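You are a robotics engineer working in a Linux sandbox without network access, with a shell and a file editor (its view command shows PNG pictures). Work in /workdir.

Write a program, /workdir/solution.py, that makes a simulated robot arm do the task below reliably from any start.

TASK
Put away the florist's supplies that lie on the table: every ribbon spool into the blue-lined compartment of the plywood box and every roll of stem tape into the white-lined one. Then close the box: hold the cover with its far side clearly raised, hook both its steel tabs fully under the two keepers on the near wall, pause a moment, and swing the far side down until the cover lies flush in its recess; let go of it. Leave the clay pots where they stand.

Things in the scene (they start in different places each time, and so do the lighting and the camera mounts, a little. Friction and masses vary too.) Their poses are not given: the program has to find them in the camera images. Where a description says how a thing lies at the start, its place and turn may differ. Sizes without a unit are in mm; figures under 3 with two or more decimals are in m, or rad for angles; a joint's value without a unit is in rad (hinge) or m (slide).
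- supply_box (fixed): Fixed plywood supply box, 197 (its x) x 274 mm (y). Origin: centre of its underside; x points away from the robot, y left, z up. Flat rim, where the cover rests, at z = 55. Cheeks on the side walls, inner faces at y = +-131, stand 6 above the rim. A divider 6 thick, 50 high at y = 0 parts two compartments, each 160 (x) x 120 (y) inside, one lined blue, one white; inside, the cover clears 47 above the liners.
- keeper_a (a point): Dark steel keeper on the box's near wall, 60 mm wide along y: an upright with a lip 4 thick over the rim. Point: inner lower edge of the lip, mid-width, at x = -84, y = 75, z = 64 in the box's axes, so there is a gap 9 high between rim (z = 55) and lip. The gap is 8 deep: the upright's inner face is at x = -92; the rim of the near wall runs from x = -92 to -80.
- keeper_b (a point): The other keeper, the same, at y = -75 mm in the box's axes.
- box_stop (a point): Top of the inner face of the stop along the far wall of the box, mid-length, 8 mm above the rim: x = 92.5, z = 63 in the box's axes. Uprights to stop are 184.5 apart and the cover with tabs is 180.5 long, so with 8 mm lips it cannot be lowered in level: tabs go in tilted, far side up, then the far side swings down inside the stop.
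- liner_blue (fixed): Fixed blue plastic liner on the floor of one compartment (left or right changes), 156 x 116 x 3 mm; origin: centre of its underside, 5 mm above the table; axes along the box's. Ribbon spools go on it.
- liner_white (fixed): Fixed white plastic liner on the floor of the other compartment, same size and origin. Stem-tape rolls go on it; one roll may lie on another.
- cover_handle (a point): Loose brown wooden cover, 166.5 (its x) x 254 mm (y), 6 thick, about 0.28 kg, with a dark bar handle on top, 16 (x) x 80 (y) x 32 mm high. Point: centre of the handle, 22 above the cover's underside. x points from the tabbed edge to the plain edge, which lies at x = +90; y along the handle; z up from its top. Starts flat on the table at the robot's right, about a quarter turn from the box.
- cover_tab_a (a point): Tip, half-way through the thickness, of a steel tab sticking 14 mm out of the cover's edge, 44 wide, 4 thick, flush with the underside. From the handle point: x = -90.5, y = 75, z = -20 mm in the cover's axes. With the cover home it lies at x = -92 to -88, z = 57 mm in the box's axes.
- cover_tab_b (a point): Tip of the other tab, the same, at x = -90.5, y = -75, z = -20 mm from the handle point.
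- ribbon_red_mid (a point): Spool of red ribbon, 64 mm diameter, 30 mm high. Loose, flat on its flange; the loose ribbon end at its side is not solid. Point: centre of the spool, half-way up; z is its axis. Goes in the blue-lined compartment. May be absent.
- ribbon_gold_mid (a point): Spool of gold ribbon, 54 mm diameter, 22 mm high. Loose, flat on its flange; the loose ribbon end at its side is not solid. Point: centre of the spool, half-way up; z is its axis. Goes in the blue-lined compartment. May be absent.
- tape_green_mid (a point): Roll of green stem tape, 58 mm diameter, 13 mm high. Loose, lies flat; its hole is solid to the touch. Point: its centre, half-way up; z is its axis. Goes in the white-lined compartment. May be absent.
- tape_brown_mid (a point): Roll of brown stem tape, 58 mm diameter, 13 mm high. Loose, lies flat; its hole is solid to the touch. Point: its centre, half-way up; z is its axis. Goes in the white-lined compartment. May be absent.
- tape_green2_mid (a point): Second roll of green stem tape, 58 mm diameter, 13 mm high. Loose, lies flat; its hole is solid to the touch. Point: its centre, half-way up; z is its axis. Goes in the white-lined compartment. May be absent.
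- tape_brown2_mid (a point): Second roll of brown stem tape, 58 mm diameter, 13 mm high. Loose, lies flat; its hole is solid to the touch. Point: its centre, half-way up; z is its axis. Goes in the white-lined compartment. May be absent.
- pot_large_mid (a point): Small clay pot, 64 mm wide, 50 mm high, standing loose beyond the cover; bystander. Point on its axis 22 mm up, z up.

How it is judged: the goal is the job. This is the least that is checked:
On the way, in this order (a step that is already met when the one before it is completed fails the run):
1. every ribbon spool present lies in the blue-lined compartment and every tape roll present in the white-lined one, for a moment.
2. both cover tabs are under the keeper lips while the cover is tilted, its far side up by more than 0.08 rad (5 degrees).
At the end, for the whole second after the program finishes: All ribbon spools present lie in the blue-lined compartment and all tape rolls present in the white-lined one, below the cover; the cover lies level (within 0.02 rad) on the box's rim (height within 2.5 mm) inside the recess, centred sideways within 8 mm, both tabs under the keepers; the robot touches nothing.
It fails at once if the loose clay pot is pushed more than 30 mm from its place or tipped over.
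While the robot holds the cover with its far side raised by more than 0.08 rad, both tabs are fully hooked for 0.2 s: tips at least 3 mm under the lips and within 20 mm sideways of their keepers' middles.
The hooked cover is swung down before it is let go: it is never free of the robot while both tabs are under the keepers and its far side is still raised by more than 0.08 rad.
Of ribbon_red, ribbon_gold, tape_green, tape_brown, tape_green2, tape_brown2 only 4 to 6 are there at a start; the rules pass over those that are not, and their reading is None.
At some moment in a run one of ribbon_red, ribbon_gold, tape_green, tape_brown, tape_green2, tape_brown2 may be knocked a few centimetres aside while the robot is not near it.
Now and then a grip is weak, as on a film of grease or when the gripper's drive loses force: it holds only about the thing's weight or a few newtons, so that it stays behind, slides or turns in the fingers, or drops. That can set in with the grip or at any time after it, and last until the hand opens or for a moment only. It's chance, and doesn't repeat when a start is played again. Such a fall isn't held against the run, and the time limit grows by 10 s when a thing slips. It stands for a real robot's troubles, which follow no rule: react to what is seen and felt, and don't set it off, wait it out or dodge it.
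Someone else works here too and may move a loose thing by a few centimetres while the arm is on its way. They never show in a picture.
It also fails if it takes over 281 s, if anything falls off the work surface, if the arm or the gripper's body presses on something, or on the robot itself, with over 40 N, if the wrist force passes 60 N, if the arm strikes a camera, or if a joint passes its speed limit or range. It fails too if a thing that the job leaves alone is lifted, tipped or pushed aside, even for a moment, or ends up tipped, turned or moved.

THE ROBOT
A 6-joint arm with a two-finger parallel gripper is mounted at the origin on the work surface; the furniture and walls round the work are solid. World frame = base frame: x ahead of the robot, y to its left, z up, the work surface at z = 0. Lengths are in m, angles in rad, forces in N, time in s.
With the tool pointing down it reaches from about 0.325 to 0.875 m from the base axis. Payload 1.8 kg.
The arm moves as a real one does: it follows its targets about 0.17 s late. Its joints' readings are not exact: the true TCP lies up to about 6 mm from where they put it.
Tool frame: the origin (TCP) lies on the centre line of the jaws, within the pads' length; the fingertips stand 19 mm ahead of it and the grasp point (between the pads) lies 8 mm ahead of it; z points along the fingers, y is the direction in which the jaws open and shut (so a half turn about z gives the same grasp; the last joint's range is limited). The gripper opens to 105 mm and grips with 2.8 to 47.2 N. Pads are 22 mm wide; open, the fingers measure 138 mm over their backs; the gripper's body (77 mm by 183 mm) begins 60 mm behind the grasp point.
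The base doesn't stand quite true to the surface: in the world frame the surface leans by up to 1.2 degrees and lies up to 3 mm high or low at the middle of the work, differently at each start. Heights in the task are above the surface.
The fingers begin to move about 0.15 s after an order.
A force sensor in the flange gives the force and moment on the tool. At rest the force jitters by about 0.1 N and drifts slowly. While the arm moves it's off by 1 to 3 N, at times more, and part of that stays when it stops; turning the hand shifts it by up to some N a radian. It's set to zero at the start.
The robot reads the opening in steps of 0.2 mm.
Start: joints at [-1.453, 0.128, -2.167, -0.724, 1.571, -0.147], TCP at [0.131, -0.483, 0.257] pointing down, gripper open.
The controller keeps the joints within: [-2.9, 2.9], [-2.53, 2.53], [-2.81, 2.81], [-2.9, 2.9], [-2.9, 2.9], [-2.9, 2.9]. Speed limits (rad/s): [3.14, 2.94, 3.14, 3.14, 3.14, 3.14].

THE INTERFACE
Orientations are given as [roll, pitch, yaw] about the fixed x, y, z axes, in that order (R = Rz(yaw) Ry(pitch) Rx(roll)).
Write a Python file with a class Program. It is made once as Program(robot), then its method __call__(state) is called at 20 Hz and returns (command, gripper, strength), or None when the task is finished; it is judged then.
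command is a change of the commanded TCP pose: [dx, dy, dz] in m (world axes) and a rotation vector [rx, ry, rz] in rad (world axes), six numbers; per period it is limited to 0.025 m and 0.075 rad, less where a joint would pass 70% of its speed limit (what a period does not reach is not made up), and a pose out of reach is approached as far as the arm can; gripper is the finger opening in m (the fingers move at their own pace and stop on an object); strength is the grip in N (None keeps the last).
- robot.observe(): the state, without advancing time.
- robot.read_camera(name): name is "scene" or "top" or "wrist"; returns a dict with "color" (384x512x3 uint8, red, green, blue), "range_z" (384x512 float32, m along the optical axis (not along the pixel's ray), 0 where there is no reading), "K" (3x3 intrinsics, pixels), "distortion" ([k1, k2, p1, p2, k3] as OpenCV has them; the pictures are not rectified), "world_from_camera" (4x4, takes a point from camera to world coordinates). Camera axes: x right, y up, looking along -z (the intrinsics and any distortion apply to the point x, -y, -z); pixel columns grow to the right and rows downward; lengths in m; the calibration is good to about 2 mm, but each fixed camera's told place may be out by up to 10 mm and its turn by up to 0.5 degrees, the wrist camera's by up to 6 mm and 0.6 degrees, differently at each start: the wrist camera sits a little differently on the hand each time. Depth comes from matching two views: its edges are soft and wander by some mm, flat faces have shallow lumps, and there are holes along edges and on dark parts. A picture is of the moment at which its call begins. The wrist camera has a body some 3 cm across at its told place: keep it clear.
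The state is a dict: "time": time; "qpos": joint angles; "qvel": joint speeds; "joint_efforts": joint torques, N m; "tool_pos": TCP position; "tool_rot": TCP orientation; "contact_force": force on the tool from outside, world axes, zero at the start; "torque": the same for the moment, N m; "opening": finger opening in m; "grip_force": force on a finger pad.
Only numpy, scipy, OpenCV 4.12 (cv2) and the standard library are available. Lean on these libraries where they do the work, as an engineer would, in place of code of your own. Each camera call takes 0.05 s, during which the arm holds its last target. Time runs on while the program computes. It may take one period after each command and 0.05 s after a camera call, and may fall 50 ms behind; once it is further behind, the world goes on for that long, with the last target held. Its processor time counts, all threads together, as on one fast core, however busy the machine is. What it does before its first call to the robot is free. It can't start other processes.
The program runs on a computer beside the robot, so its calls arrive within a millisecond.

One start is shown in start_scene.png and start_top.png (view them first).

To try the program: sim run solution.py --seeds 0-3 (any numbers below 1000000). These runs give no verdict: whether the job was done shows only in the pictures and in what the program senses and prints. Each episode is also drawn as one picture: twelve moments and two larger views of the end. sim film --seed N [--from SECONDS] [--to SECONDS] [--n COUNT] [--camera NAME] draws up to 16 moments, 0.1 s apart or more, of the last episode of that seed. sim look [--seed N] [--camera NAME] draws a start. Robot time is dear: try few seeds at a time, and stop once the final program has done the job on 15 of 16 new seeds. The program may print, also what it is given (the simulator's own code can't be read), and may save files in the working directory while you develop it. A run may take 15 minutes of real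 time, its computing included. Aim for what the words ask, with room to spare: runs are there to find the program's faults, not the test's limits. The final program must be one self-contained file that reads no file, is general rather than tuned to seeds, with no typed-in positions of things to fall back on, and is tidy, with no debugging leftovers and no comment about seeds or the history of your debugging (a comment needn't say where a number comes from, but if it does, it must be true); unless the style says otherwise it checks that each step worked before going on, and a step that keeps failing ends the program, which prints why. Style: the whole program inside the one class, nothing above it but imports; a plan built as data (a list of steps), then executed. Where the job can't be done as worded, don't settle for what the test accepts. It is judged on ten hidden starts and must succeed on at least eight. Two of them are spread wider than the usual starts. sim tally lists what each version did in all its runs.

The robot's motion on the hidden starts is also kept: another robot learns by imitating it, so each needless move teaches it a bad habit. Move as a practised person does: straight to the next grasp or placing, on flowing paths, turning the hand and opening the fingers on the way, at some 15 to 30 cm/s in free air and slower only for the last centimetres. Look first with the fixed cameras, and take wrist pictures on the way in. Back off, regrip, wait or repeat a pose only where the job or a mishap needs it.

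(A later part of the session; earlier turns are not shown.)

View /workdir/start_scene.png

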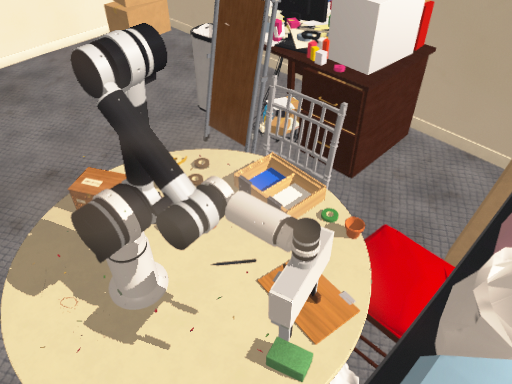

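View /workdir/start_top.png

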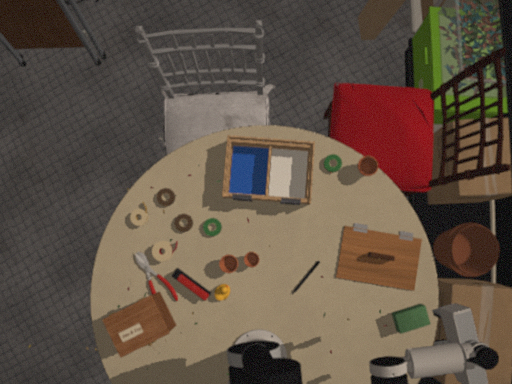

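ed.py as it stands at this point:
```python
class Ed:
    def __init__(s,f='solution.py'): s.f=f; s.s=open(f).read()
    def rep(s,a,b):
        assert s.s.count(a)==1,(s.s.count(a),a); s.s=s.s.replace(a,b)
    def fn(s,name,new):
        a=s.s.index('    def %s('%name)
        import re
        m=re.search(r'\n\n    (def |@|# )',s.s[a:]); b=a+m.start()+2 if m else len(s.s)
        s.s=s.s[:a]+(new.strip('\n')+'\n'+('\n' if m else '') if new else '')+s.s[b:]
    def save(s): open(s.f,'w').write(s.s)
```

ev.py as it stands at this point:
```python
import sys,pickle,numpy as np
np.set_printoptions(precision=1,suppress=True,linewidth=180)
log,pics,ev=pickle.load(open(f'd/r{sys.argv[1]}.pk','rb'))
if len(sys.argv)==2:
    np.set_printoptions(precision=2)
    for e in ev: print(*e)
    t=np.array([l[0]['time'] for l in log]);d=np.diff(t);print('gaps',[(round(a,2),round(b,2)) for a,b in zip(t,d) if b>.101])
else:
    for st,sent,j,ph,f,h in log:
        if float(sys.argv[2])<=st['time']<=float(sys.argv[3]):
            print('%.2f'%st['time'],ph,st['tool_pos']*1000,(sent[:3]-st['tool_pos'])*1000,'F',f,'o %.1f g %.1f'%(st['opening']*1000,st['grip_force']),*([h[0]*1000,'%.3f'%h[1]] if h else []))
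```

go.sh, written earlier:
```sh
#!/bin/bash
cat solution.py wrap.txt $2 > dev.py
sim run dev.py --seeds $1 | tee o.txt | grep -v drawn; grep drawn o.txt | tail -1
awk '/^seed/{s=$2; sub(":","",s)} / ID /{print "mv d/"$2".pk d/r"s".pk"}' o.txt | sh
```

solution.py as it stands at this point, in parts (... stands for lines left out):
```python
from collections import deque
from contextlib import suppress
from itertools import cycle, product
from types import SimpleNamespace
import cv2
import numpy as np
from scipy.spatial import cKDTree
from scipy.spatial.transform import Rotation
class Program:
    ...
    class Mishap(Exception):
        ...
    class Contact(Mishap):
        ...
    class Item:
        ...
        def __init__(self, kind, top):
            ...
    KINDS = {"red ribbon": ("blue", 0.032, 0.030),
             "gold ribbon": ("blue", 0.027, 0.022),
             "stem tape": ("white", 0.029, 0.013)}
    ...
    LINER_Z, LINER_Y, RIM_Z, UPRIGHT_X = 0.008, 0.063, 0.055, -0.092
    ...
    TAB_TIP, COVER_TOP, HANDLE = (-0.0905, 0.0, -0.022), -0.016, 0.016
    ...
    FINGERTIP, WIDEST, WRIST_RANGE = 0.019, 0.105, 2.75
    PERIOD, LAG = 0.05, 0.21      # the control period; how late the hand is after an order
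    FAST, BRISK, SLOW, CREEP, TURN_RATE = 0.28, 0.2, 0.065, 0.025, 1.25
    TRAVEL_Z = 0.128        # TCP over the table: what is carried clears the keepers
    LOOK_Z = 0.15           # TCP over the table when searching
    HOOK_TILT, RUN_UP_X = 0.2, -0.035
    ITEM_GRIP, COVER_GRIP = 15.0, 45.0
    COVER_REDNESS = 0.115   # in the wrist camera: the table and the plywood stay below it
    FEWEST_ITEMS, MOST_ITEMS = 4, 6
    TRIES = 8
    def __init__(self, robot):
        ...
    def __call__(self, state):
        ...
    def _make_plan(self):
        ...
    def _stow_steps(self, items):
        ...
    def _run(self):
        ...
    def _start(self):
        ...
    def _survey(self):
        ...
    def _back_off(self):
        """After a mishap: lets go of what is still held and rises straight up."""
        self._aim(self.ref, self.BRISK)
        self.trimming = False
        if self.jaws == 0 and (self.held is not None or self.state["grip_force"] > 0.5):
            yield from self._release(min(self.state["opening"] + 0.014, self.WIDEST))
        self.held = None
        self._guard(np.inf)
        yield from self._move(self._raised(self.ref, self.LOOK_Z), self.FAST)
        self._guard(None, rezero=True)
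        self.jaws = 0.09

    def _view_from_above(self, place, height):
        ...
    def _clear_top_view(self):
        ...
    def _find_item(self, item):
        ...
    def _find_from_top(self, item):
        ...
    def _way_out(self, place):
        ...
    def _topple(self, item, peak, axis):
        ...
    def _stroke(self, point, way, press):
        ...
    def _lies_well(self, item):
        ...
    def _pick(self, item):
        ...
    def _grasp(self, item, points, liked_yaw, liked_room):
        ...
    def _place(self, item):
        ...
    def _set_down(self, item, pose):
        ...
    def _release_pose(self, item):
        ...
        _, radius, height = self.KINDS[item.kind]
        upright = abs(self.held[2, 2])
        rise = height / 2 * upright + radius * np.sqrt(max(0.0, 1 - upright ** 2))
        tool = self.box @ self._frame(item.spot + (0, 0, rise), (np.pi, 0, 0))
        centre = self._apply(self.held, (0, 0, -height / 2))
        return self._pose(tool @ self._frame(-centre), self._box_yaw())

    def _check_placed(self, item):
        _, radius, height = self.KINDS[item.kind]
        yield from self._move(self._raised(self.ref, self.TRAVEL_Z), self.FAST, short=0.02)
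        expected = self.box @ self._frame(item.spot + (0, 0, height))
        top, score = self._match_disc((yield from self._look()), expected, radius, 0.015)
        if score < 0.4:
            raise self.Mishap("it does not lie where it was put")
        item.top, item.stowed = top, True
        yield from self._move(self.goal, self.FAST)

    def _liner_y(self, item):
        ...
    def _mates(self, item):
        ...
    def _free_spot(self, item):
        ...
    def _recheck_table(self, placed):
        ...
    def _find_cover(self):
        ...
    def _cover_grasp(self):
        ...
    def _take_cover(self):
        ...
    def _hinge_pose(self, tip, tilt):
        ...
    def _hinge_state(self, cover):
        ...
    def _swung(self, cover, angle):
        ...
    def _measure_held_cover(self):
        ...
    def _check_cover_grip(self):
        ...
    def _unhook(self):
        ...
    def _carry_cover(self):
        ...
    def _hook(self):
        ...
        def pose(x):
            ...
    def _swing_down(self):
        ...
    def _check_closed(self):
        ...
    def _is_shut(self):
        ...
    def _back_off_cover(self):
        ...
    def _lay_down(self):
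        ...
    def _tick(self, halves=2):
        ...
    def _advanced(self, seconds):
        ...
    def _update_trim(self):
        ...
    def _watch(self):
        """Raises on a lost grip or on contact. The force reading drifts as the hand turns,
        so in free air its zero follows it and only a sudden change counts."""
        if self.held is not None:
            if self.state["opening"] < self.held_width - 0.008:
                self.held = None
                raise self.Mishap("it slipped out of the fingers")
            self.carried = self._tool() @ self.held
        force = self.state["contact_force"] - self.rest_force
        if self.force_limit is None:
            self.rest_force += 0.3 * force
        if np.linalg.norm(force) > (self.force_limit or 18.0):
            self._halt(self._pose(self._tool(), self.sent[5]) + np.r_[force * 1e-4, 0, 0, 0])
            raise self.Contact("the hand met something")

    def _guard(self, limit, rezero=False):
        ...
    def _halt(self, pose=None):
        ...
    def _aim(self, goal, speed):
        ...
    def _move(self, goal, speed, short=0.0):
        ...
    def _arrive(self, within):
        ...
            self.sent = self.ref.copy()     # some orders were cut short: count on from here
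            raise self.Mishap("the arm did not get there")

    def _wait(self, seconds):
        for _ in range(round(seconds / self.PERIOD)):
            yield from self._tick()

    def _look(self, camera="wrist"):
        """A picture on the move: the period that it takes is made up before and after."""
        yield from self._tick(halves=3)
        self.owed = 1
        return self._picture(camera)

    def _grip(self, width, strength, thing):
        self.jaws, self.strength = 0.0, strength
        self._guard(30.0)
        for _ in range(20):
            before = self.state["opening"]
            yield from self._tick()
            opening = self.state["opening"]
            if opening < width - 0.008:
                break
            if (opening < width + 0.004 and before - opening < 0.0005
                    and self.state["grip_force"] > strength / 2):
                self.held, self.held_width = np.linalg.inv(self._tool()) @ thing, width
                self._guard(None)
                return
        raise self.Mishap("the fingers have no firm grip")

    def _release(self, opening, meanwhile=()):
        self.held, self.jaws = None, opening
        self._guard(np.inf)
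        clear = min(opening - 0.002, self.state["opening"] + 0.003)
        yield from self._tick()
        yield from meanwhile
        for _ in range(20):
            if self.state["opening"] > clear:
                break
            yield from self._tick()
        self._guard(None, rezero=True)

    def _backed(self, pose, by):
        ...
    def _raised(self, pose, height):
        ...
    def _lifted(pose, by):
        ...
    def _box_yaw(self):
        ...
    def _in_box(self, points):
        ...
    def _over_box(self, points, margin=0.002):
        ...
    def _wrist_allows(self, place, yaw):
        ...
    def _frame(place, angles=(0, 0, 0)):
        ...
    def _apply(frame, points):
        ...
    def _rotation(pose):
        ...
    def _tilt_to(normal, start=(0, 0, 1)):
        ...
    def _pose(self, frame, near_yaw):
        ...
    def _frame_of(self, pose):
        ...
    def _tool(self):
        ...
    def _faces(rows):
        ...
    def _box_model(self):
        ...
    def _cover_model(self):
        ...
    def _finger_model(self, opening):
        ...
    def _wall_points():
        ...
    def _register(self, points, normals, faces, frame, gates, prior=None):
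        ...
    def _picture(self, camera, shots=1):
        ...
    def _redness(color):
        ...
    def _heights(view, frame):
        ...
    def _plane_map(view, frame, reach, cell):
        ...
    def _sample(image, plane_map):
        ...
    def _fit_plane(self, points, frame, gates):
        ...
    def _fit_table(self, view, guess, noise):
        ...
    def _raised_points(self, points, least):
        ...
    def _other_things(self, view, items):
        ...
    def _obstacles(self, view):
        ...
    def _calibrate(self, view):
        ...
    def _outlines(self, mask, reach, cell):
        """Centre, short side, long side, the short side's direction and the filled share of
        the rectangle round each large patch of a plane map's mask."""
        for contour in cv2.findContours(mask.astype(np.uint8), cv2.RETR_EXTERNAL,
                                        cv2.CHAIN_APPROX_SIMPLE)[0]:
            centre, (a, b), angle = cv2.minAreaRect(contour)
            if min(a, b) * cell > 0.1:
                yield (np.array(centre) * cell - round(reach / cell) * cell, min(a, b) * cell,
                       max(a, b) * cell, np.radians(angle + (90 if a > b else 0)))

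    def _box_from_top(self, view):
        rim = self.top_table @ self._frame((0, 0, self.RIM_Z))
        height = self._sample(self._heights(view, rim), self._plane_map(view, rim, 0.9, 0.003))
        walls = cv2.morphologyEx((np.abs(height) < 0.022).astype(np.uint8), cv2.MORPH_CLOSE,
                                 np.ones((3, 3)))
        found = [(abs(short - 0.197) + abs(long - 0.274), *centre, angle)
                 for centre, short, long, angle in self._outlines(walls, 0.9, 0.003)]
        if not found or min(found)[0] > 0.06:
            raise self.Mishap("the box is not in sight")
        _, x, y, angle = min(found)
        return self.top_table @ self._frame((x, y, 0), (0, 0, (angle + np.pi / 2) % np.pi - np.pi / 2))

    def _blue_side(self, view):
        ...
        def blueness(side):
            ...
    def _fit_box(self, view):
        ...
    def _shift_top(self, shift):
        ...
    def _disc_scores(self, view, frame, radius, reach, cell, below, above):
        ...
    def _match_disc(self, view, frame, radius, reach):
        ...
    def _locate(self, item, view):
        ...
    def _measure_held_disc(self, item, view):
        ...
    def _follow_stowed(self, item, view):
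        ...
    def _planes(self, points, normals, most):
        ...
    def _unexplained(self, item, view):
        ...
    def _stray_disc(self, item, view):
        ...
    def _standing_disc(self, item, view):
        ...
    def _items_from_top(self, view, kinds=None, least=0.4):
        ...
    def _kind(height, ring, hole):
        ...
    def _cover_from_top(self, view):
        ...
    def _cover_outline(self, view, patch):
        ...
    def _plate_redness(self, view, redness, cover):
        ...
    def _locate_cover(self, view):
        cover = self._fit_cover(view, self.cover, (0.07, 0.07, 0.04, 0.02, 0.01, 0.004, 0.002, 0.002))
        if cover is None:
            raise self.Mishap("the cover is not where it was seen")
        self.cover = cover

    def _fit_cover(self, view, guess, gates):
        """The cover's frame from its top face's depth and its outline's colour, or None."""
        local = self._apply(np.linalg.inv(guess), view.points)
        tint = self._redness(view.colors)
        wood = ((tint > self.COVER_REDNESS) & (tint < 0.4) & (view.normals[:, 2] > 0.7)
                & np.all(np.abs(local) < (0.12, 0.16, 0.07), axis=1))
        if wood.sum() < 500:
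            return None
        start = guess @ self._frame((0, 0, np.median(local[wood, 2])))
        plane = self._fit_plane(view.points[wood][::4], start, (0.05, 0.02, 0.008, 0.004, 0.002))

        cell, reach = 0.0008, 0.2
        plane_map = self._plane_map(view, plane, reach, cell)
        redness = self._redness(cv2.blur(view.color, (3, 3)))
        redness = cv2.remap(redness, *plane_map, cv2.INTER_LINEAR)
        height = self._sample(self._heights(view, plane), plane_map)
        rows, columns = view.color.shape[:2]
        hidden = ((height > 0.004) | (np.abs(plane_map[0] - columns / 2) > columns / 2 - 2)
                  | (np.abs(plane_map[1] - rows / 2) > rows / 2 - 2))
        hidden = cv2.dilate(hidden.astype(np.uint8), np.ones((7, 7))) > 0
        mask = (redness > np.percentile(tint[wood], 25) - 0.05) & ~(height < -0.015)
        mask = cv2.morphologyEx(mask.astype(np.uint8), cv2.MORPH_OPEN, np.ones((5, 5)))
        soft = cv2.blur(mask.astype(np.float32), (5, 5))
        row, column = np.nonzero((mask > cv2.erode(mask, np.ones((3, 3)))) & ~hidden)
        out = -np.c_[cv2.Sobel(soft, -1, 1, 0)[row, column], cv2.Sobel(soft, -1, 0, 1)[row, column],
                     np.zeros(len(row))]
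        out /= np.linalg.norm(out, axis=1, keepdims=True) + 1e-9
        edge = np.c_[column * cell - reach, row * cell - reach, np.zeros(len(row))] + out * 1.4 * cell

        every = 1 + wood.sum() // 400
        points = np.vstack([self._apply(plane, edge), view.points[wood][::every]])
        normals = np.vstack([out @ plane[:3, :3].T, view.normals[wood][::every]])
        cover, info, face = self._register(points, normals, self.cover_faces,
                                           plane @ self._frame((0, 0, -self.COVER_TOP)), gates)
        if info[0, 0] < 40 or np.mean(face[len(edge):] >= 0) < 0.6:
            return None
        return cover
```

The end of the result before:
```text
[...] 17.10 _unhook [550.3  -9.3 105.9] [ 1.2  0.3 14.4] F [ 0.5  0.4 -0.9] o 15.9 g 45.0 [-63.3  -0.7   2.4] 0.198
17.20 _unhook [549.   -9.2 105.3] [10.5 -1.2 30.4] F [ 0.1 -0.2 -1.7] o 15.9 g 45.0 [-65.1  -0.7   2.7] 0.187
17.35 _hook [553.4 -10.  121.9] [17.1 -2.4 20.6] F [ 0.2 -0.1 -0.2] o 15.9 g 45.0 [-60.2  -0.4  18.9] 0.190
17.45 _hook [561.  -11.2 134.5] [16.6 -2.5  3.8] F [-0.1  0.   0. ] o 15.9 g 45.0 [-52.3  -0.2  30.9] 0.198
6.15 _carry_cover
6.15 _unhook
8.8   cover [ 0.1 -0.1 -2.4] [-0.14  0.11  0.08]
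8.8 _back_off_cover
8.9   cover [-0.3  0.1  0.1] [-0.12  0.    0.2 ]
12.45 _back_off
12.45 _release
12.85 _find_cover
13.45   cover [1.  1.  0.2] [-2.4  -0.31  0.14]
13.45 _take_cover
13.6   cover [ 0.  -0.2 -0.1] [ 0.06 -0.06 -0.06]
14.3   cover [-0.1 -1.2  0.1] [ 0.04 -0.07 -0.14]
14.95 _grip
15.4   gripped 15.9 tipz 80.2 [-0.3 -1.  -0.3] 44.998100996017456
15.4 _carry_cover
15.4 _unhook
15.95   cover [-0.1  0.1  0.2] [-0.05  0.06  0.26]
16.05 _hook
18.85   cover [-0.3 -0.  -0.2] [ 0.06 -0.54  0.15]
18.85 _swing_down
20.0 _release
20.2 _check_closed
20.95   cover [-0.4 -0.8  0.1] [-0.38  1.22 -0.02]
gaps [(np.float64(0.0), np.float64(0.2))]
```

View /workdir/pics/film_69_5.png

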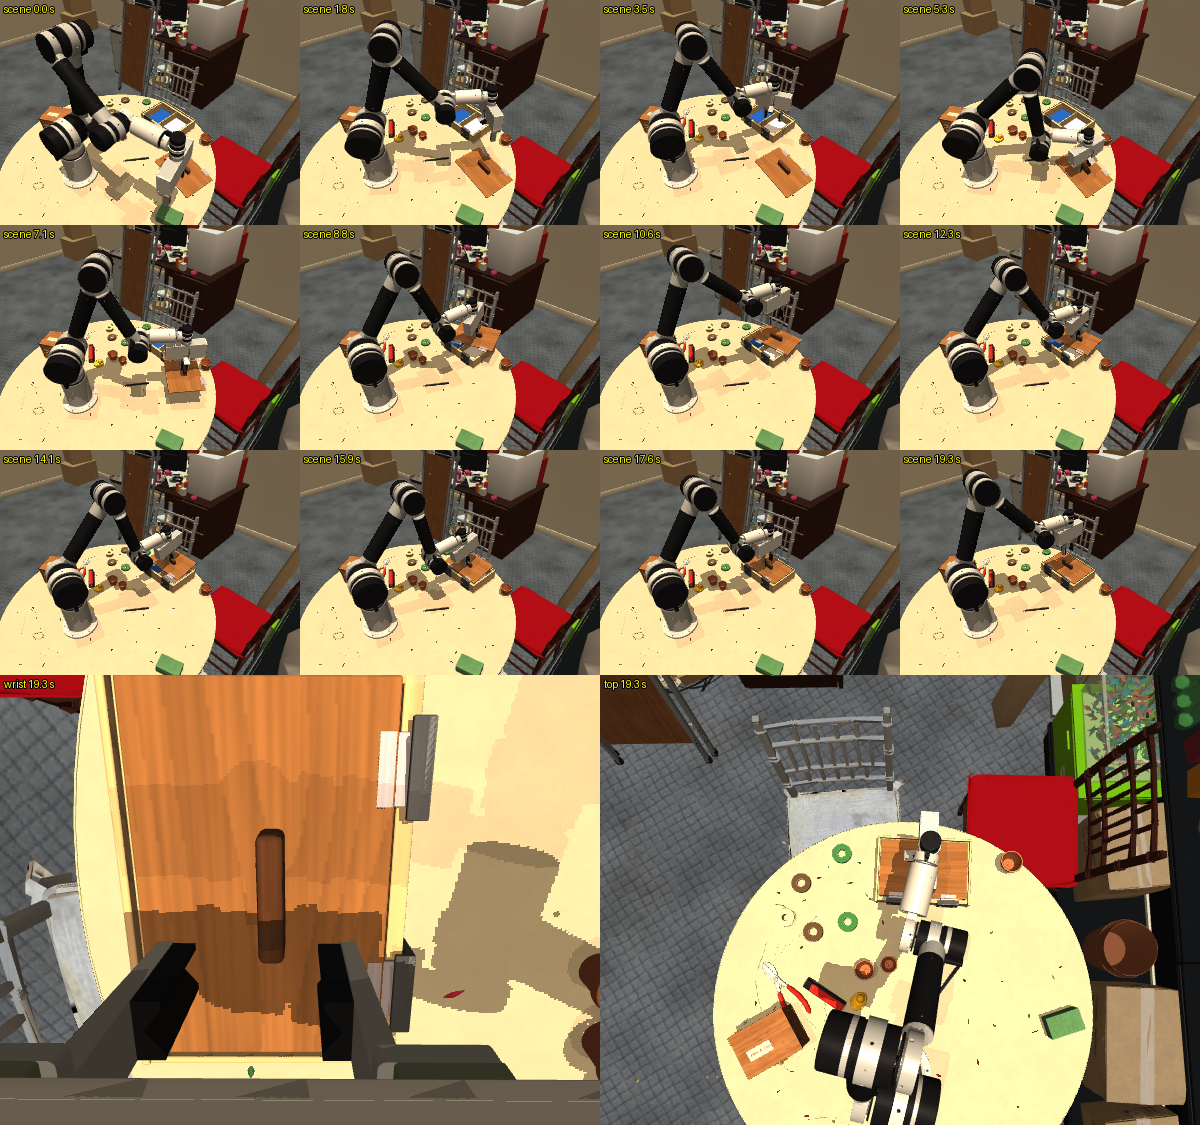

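```bash
cd /workdir && cat > e2.py <<'EOF'
from ed import Ed
e=Ed()
e.rep('''            if self.state["opening"] < self.held_width - 0.008:
                self.held = None''','''            if abs(self.state["opening"] - self.held_width) > 0.008:
                self.held = None''')
e.rep('''        if self.jaws == 0 and (self.held is not None or self.state["grip_force"] > 0.5):
            yield from self._release(min(self.state["opening"] + 0.014, self.WIDEST))
        self.held = None
''','''        if self.jaws == 0:
            yield from self._release(min(self.state["opening"] + 0.014, self.WIDEST))
''')
e.save()
EOF
python3 e2.py; echo 0 > ctr && (cat conly.txt; echo "MODES=[('mid','open',8),('mid','open',8),('mid','open',8)]"; cat inj5.txt) > x.txt && ./go.sh 6,7,9 x.txt
```

```text
seed 6: ran (19.3 s)
  peaks (forces smoothed over 0.04 s; joint_speed as a share of its limit): {'wrist_N': 12.07, 'joint_speed': 0.56}
  printed:
    MODE ('mid', 'open', 8)
    8.3 INJECT
    8.6 s, close the box: it slipped out of the fingers.
    final tip [-93.2  -0.9  -0.1] -0.0024
    Done: the supplies are stowed and the box is closed.
    ID 022fdab9 items 4
seed 7: ran (22.05 s)
  peaks (forces smoothed over 0.04 s; joint_speed as a share of its limit): {'wrist_N': 10.93, 'joint_speed': 0.3}
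  printed:
    MODE ('mid', 'open', 8)
    7.6 INJECT
    7.8 s, close the box: it slipped out of the fingers.
    final tip [-93.   -2.4   0.2] -0.0027
    Done: the supplies are stowed and the box is closed.
    ID 02159cfd items 5
seed 9: ran (22.25 s, 0.05 s of it while the program computed)
  peaks (forces smoothed over 0.04 s; joint_speed as a share of its limit): {'wrist_N': 11.7, 'joint_speed': 0.32}
  printed:
    MODE ('mid', 'open', 8)
    7.4 INJECT
    7.7 s, close the box: it slipped out of the fingers.
    final tip [-92.3  -3.5   0.4] -0.0025
    Done: the supplies are stowed and the box is closed.
    ID 02250952 items 4
3 run
seed 9 drawn, picture: /workdir/pics/film_72_9.png
```

```bash
cd /workdir && cat > e3.py <<'EOF'
from ed import Ed
e=Ed()
e.rep('''        """Centre, short side, long side, the short side's direction and the filled share of
        the rectangle round each large patch of a plane map's mask."""''','''        """Centre, short side, long side and the short side's direction of the rectangle round
        each large patch of a plane map's mask."""''')
e.rep('''        return self.top_table @ self._frame((x, y, 0), (0, 0, (angle + np.pi / 2) % np.pi - np.pi / 2))''','''        yaw = (angle + np.pi / 2) % np.pi - np.pi / 2       # its x points away from the robot
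        return self.top_table @ self._frame((x, y, 0), (0, 0, yaw))''')
e.rep('''        cover = self._fit_cover(view, self.cover, (0.07, 0.07, 0.04, 0.02, 0.01, 0.004, 0.002, 0.002))
''','''        gates = (0.07, 0.07, 0.04, 0.02, 0.01, 0.004, 0.002, 0.002)
        cover = self._fit_cover(view, self.cover, gates)
''')
e.rep('''        edge = np.c_[column * cell - reach, row * cell - reach, np.zeros(len(row))] + out * 1.4 * cell
''','''        edge = np.c_[column * cell - reach, row * cell - reach, np.zeros(len(row))]
        edge += out * 1.4 * cell
''')
e.rep('''    def _look(self, camera="wrist"):
        """A picture on the move''','''    def _look(self):
        """A wrist picture on the move''')
e.rep("        return self._picture(camera)\n","        return self._picture(\"wrist\")\n")
e.rep("    def _grip(self, width, strength, thing):\n",'    def _grip(self, width, strength, thing):\n        """Closes the fingers, and checks that they stop firmly at the thing\'s width."""\n')
e.rep("    def _release(self, opening, meanwhile=()):\n",'    def _release(self, opening, meanwhile=()):\n        """Opens the fingers until they are clear; `meanwhile` is run while they start."""\n')
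e.rep("    def _check_placed(self, item):\n",'    def _check_placed(self, item):\n        """Looks at the item on the way up."""\n')
e.save()
EOF
python3 e3.py; awk 'length>100{print FILENAME":"FNR": "length}' solution.py; python3 -m pyflakes solution.py 2>&1 | head; python3 - <<'EOF'
import re
s=open('/workdir/solution.py').read()
for n in re.findall(r'def (\w+)',s):
    if len(re.findall(r'\b'+n+r'\b',s))<2: print('unused',n)
for n in set(re.findall(r'\b[A-Z_]{4,}\b',s)):
    if len(re.findall(r'\b'+n+r'\b',s))<2: print('unused',n)
for n in set(re.findall(r'self\.(\w+)',s)):
    if len(re.findall(r'\b'+n+r'\b',s))<2: print('once',n)
EOF
grep -n -i "seed\|debug\|print(" solution.py; sim run solution.py --seeds 100-103
```

```text
unused __call__
unused CHAIN_APPROX_SIMPLE
unused CC_STAT_AREA
unused MORPH_CLOSE
unused RETR_EXTERNAL
unused INTER_LINEAR
unused TM_CCORR
unused INTER_NEAREST
95:            print(f"Stopped: {why}.")
110:                    print(f"{self.state['time']:.1f} s, {name}: {why}.")
112:                print(f"Stopped: could not {name} in {self.TRIES} tries.")
115:        print("Done: the supplies are stowed and the box is closed.")
203:            print(f"What was taken for a {item.kind} from above is none.")
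1239:            seeds = np.arange(0, len(points), 1 + len(points) // 60)
1240:            offsets = points - points[seeds, None]
1241:            on = ((np.abs(np.einsum("snj,sj->sn", offsets, normals[seeds])) < 0.003)
1243:                  & (np.einsum("nj,sj->sn", normals, normals[seeds]) > 0.95))
seed 100: ran (50.45 s, 0.05 s of it while the program computed)
  peaks (forces smoothed over 0.04 s; joint_speed as a share of its limit): {'wrist_N': 12.61, 'joint_speed': 0.35}; upsets: ['tape_brown2 knocked at 8.1 s']
  printed:
    Done: the supplies are stowed and the box is closed.
seed 101: ran (37.6 s)
  peaks (forces smoothed over 0.04 s; joint_speed as a share of its limit): {'wrist_N': 11.89, 'joint_speed': 0.54}
  printed:
    Done: the supplies are stowed and the box is closed.
seed 102: ran (54.05 s)
  peaks (forces smoothed over 0.04 s; joint_speed as a share of its limit): {'wrist_N': 24.07, 'joint_speed': 0.57}; upsets: ['ribbon_red was moved 26 mm at 8.7 s', 'tape_brown knocked at 11.0 s']
  printed:
    3.9 s, stow the stem tape: it slipped out of the fingers.
    12.7 s, stow the stem tape: it slipped out of the fingers.
    Done: the supplies are stowed and the box is closed.
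seed 103: ran (38.6 s)
  peaks (forces smoothed over 0.04 s; joint_speed as a share of its limit): {'wrist_N': 12.13, 'joint_speed': 0.54}; upsets: ['tape_green was moved 18 mm at 7.9 s', 'tape_green2 knocked at 23.4 s']
  printed:
    Done: the supplies are stowed and the box is closed.
seed 100 drawn, picture: /workdir/pics/film_76_100.png
seed 101 drawn, picture: /workdir/pics/film_76_101.png
seed 102 drawn, picture: /workdir/pics/film_76_102.png
seed 103 drawn, picture: /workdir/pics/film_76_103.png
4 run
```

View /workdir/pics/film_76_102.png

```bash
cd /workdir && sim film --seed 102 --from 39 --to 54 --n 16 --camera wrist; sim film --help | head -20
```

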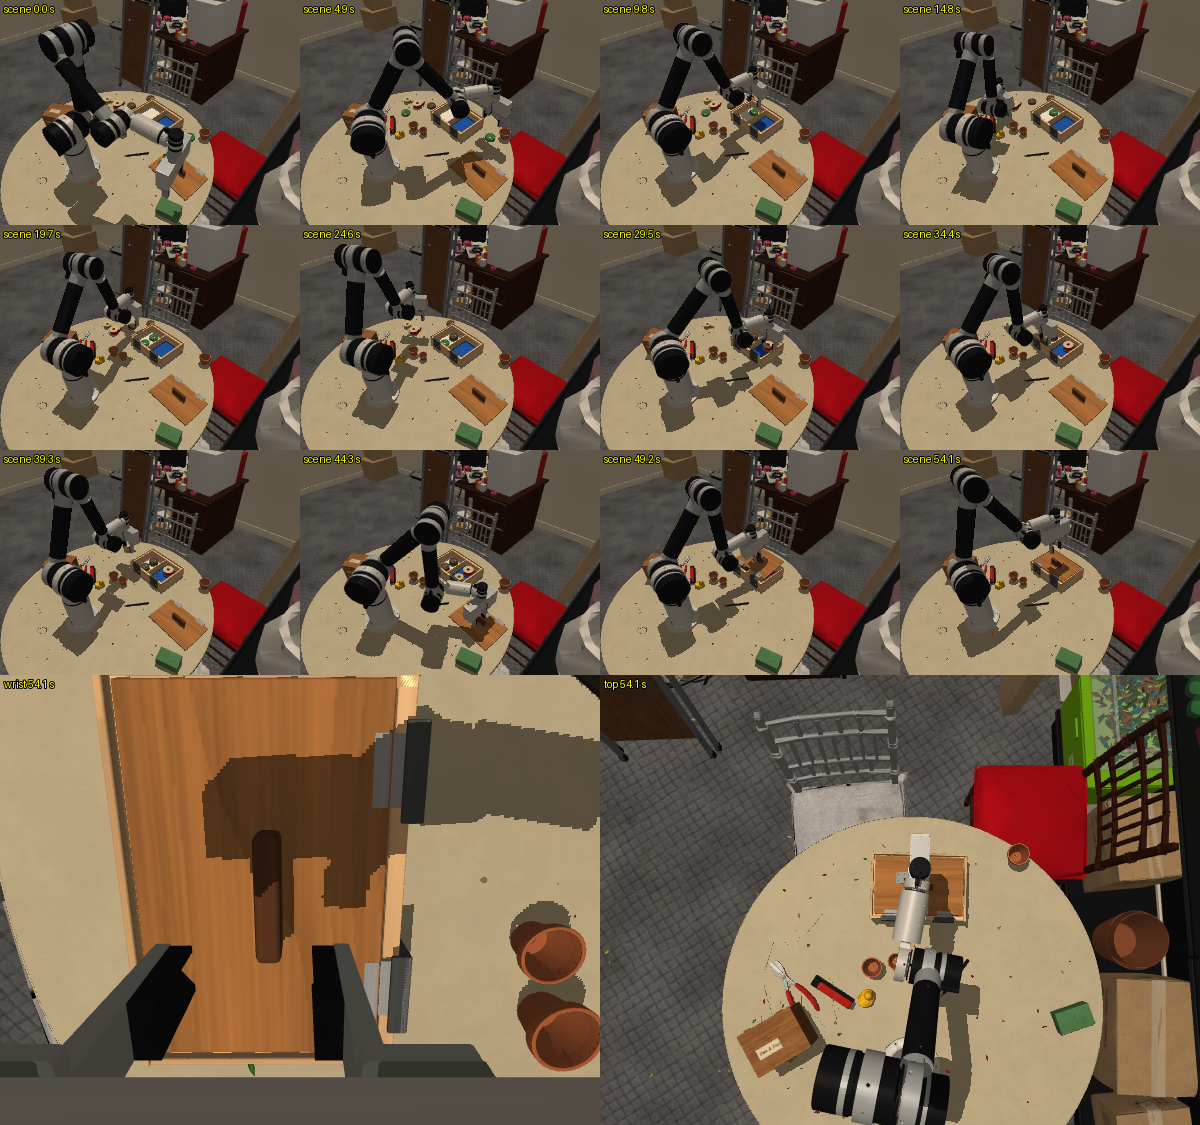

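```text
picture: /workdir/pics/part_4_102.png
usage: sim film [-h] [--seed SEED] [--from START] [--to STOP] [--n N]
                [--camera CAMERA]

options:
  -h, --help       show this help message and exit
  --seed SEED
  --from START
  --to STOP
  --n N
  --camera CAMERA
```

```bash
cd /workdir && sim run solution.py --seeds 104-109 | tee f2.txt
```

```text
seed 104: ran (45.7 s)
  peaks (forces smoothed over 0.04 s; joint_speed as a share of its limit): {'wrist_N': 11.3, 'joint_speed': 0.32}; upsets: ['ribbon_red knocked at 29.1 s']
  printed:
    Done: the supplies are stowed and the box is closed.
seed 105: ran (54.05 s)
  peaks (forces smoothed over 0.04 s; joint_speed as a share of its limit): {'wrist_N': 12.21, 'joint_speed': 0.32}; upsets: ['ribbon_red was moved 29 mm at 7.5 s', 'tape_green knocked at 29.1 s']
  printed:
    42.4 s, close the box: it slipped out of the fingers.
    Done: the supplies are stowed and the box is closed.
seed 106: ran (44.5 s)
  peaks (forces smoothed over 0.04 s; joint_speed as a share of its limit): {'wrist_N': 11.86, 'joint_speed': 0.33}
  printed:
    Done: the supplies are stowed and the box is closed.
seed 107: ran (48.85 s)
  peaks (forces smoothed over 0.04 s; joint_speed as a share of its limit): {'wrist_N': 11.34, 'joint_speed': 0.49}
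  printed:
    37.2 s, close the box: it slipped out of the fingers.
    Done: the supplies are stowed and the box is closed.
seed 108: ran (38.3 s)
  peaks (forces smoothed over 0.04 s; joint_speed as a share of its limit): {'wrist_N': 11.97, 'joint_speed': 0.37}; upsets: ['ribbon_red was moved 27 mm at 3.0 s']
  printed:
    Done: the supplies are stowed and the box is closed.
seed 109: ran (40.35 s)
  peaks (forces smoothed over 0.04 s; joint_speed as a share of its limit): {'wrist_N': 12.39, 'joint_speed': 0.35}
  printed:
    Done: the supplies are stowed and the box is closed.
seed 104 drawn, picture: /workdir/pics/film_82_104.png
seed 105 drawn, picture: /workdir/pics/film_82_105.png
seed 106 drawn, picture: /workdir/pics/film_82_106.png
seed 107 drawn, picture: /workdir/pics/film_82_107.png
seed 108 drawn, picture: /workdir/pics/film_82_108.png
seed 109 drawn, picture: /workdir/pics/film_82_109.png
6 run
```

```bash
cd /workdir && sim run solution.py --seeds 110-115 | tee f3.txt; sim film --seed 104 --from 36 --to 36.5 --n 1 --camera top; python3 -c "
import cv2,glob
for f in sorted(glob.glob('pics/part_*_10[24].png')): print(f,cv2.imread(f).shape)"
```

```text
seed 110: ran (51.22 s, 0.07 s of it while the program computed)
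  peaks (forces smoothed over 0.04 s; joint_speed as a share of its limit): {'wrist_N': 12.25, 'joint_speed': 0.37}
  printed:
    Done: the supplies are stowed and the box is closed.
seed 111: ran (37.6 s)
  peaks (forces smoothed over 0.04 s; joint_speed as a share of its limit): {'wrist_N': 10.97, 'joint_speed': 0.37}; upsets: ['ribbon_red knocked at 12.8 s']
  printed:
    Done: the supplies are stowed and the box is closed.
seed 112: ran (50.1 s)
  peaks (forces smoothed over 0.04 s; joint_speed as a share of its limit): {'wrist_N': 27.5, 'joint_speed': 0.56}
  printed:
    Done: the supplies are stowed and the box is closed.
seed 113: ran (47.35 s, 0.05 s of it while the program computed)
  peaks (forces smoothed over 0.04 s; joint_speed as a share of its limit): {'wrist_N': 13.08, 'joint_speed': 0.42}
  printed:
    12.2 s, stow the stem tape: it slipped out of the fingers.
    21.2 s, stow the gold ribbon: it slipped out of the fingers.
    Done: the supplies are stowed and the box is closed.
seed 114: ran (43.85 s)
  peaks (forces smoothed over 0.04 s; joint_speed as a share of its limit): {'wrist_N': 11.64, 'joint_speed': 0.38}; upsets: ['ribbon_gold knocked at 10.8 s']
  printed:
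    Done: the supplies are stowed and the box is closed.
seed 115: ran (37.45 s, 0.05 s of it while the program computed)
  peaks (forces smoothed over 0.04 s; joint_speed as a share of its limit): {'wrist_N': 11.65, 'joint_speed': 0.51}
  printed:
    Done: the supplies are stowed and the box is closed.
seed 110 drawn, picture: /workdir/pics/film_88_110.png
seed 111 drawn, picture: /workdir/pics/film_88_111.png
seed 112 drawn, picture: /workdir/pics/film_88_112.png
seed 113 drawn, picture: /workdir/pics/film_88_113.png
seed 114 drawn, picture: /workdir/pics/film_88_114.png
seed 115 drawn, picture: /workdir/pics/film_88_115.png
6 run
picture: /workdir/pics/part_5_104.png
pics/part_4_102.png (900, 1200, 3)
pics/part_5_104.png (450, 1200, 3)
```

```bash
cd /workdir && cat > sheet.py <<'EOF'
import subprocess,cv2,numpy as np,glob
T={100:50.45,101:37.6,102:54.05,103:38.6,104:45.7,105:54.05,106:44.5,107:48.85,108:38.3,109:40.35,110:51.22,111:37.6,112:50.1,113:47.35,114:43.85,115:37.45}
A=[];B=[]
for s,t in T.items():
    o=subprocess.run(f'sim film --seed {s} --from {t-9.2:.1f} --to {t-9:.1f} --n 1 --camera top',shell=True,capture_output=True,text=True).stdout
    im=cv2.imread(o.split()[-1])[:, :600]
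    c=cv2.resize(im[110:380,130:470],None,fx=1.2,fy=1.2,interpolation=cv2.INTER_CUBIC); cv2.putText(c,str(s),(5,20),0,.7,(0,255,255),2); A.append(c)
    im=cv2.imread(glob.glob(f'pics/film_*_{s}.png')[0])[675:,:600]
    c=cv2.resize(im,(400,300),interpolation=cv2.INTER_AREA); cv2.putText(c,str(s),(5,40),0,.7,(0,255,255),2); B.append(c)
for n,L in (('a',A),('b',B)): cv2.imwrite(f'pics/sheet_{n}.png',np.vstack([np.hstack(L[i:i+4]) for i in range(0,16,4)]))
EOF
python3 sheet.py; sim tally | tail -4
```

View /workdir/pics/sheet_a.png

View /workdir/pics/sheet_b.png

```text
version 16, dev.py: 3 runs, on seeds 0,8,21; peak wrist force 68 N, highest fall 10 mm, largest shift of a thing to be left alone 0 mm
version 17, dev.py: 6 runs, on seeds 0-5; peak wrist force 41 N, highest fall 31 mm, largest shift of a thing to be left alone 0 mm
version 18, dev.py: 3 runs, on seeds 6-7,9; peak wrist force 12 N, highest fall 592 mm, largest shift of a thing to be left alone 832 mm
version 19, solution.py as it stands: 16 runs, on seeds 100-115; peak wrist force 28 N, highest fall 0 mm, largest shift of a thing to be left alone 0 mm
```

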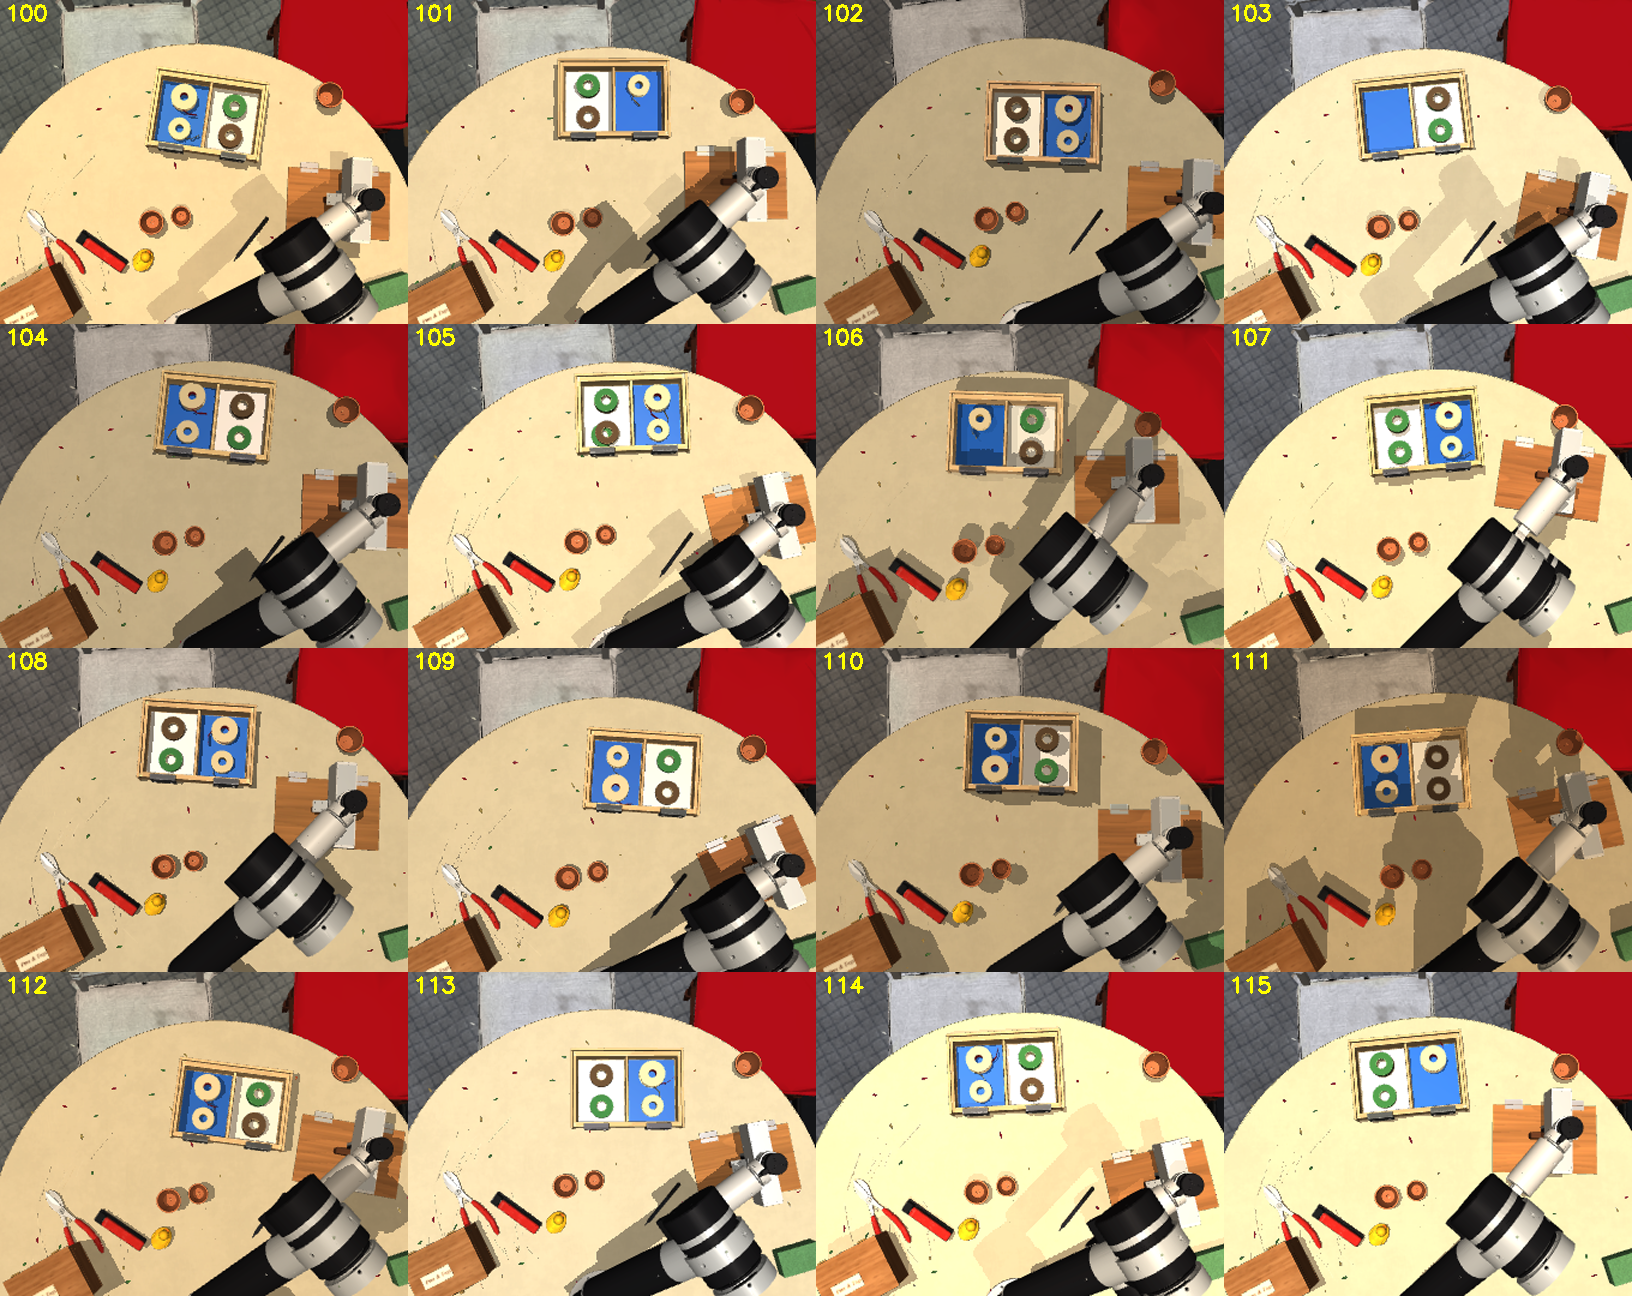

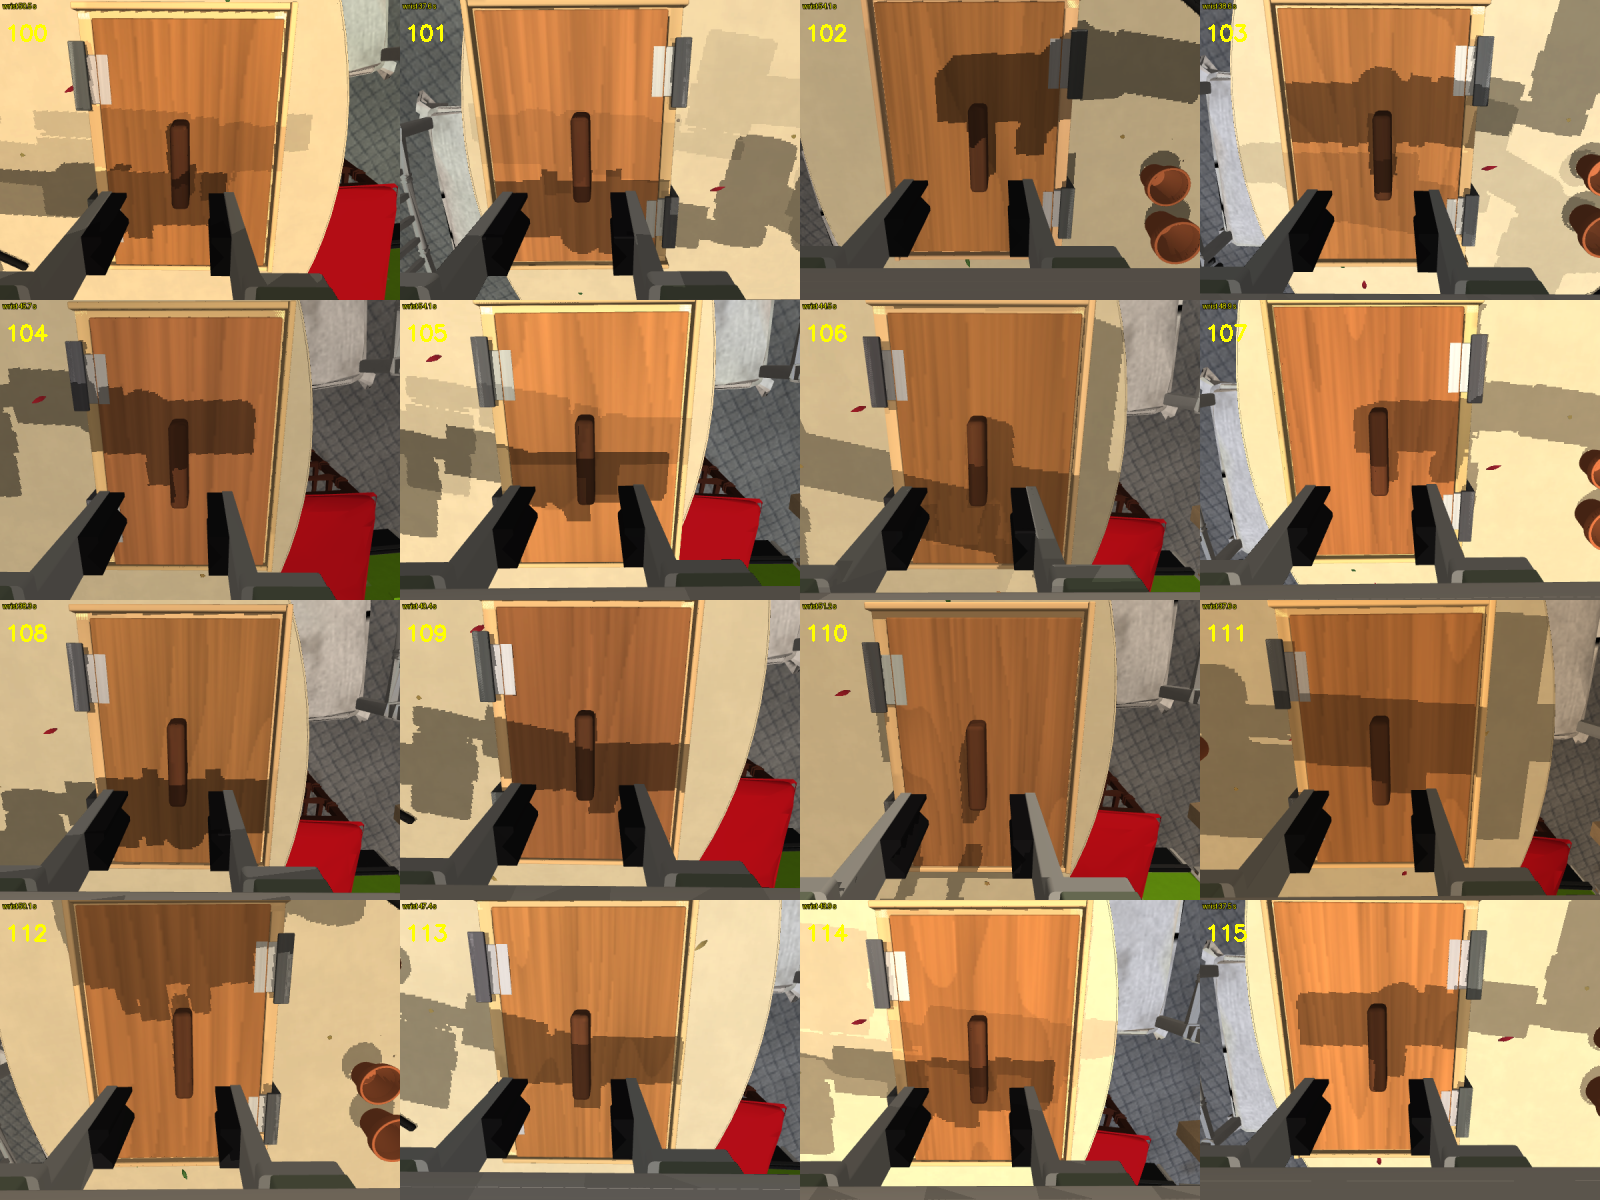

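```bash
cd /workdir && python3 - <<'EOF'
import cv2,numpy as np
cv2.imwrite('pics/w.png',np.hstack([cv2.imread(f'pics/film_72_{s}.png')[675:,600:] for s in (6,7,9)]))
EOF
```

View /workdir/pics/w.png

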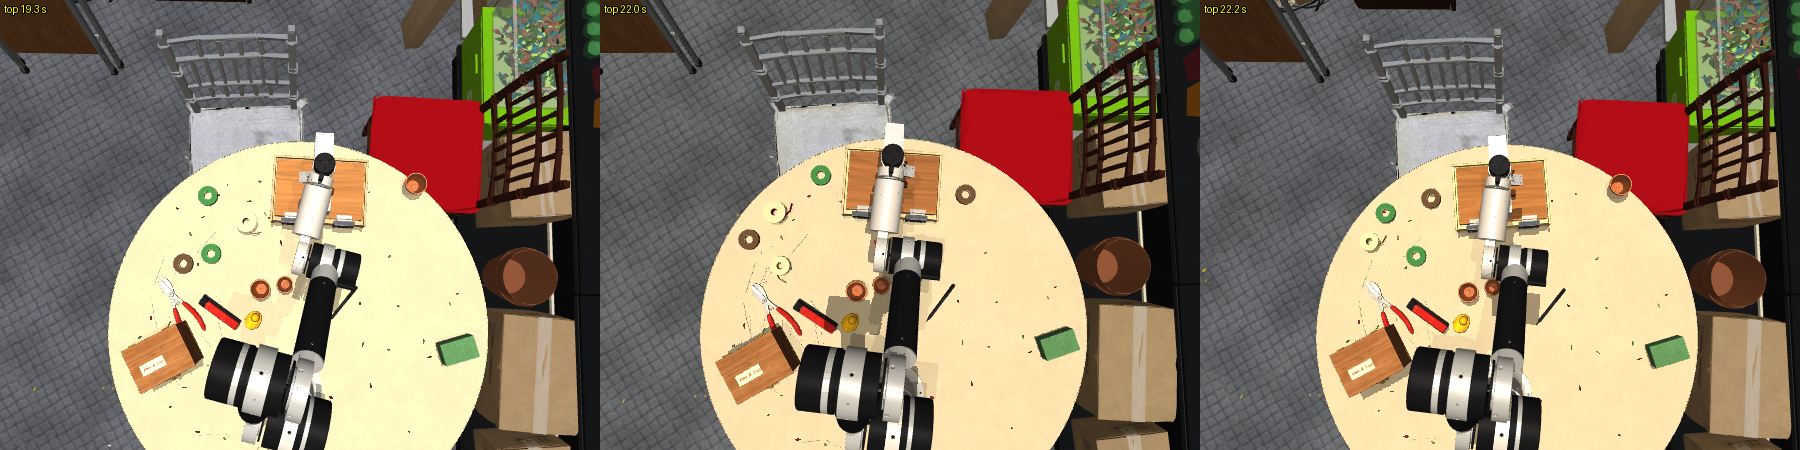

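```bash
cd /workdir && f=$(sim film --seed 7 --from 6.8 --to 8.8 --n 12 --camera top | awk '{print $NF}'); cp $f pics/w.png; python3 ev.py 7 | tail -32
```

View /workdir/pics/w.png

```text
2.75   box [589.4  -2.5   0.3] [ 1.17 -0.31 -4.73]
3.1   box [589.3  -2.5   0.1] [ 1.16 -0.34 -4.6 ]
3.1 _find_cover
3.1 _take_cover
4.55   cover [-2.7  3.3  2.9] [-0.47 -1.03  0.04]
5.25   cover [ 0.3 -0.9  0.1] [ 0.13 -0.01  0.12]
5.85 _grip
6.3   gripped 15.9 tipz 9.1 [ 0.1  0.1 -0.4] 44.99450147151947
6.3 _carry_cover
6.3 _unhook
7.85 _back_off_cover
7.85 _back_off
7.85 _release
7.95 _find_cover
8.6   cover none
10.35 _take_cover
11.95   cover [0.6 3.6 3.3] [-0.43 -0.01 -0.17]
12.65   cover [-0.1 -1.9 -0.6] [ 0.   -0.03 -0.05]
13.3 _grip
13.75   gripped 15.9 tipz 16.5 [-0.4  0.3 -1.4] 45.000277161598206
13.75 _carry_cover
13.75 _unhook
15.65   cover [ 0.4 -0.1  0. ] [-0.1   0.06  0.07]
15.75 _hook
18.5   cover [-0.3 -0.2 -0.1] [ 0.13 -0.23  0.06]
18.5 _swing_down
19.7 _release
19.9 _check_closed
20.6   cover [-0.1  0.7 -2. ] [-0.26  0.94  0.34]
gaps [(np.float64(0.0), np.float64(0.2)), (np.float64(10.35), np.float64(0.15))]
```

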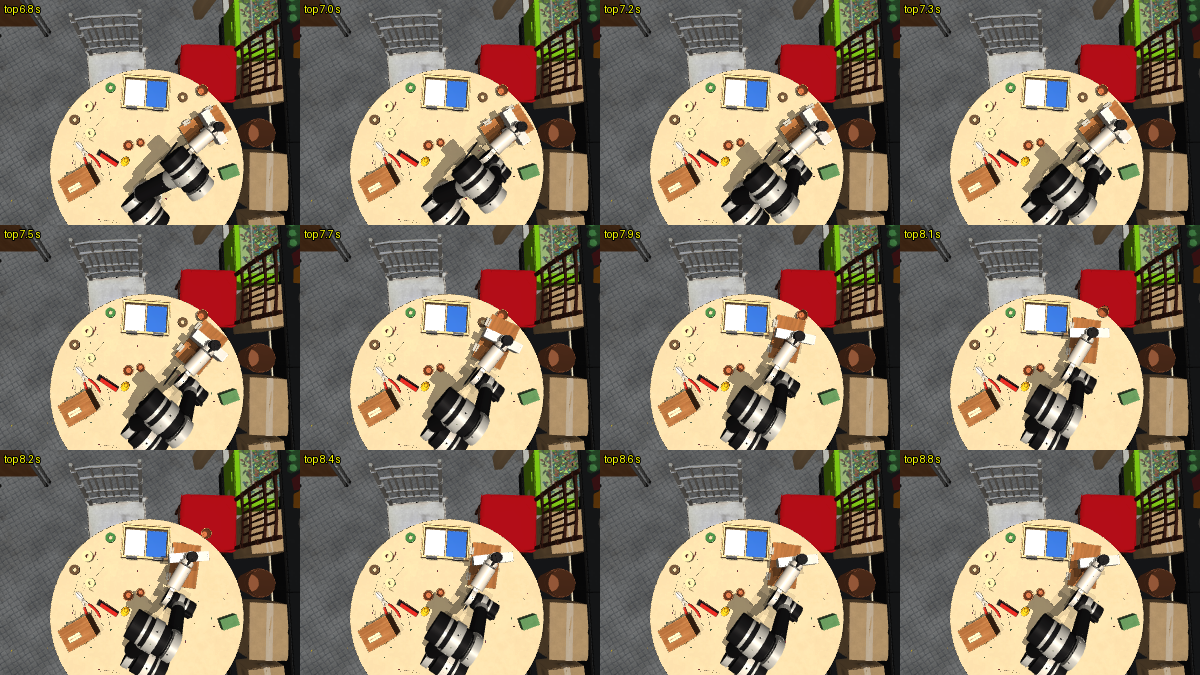

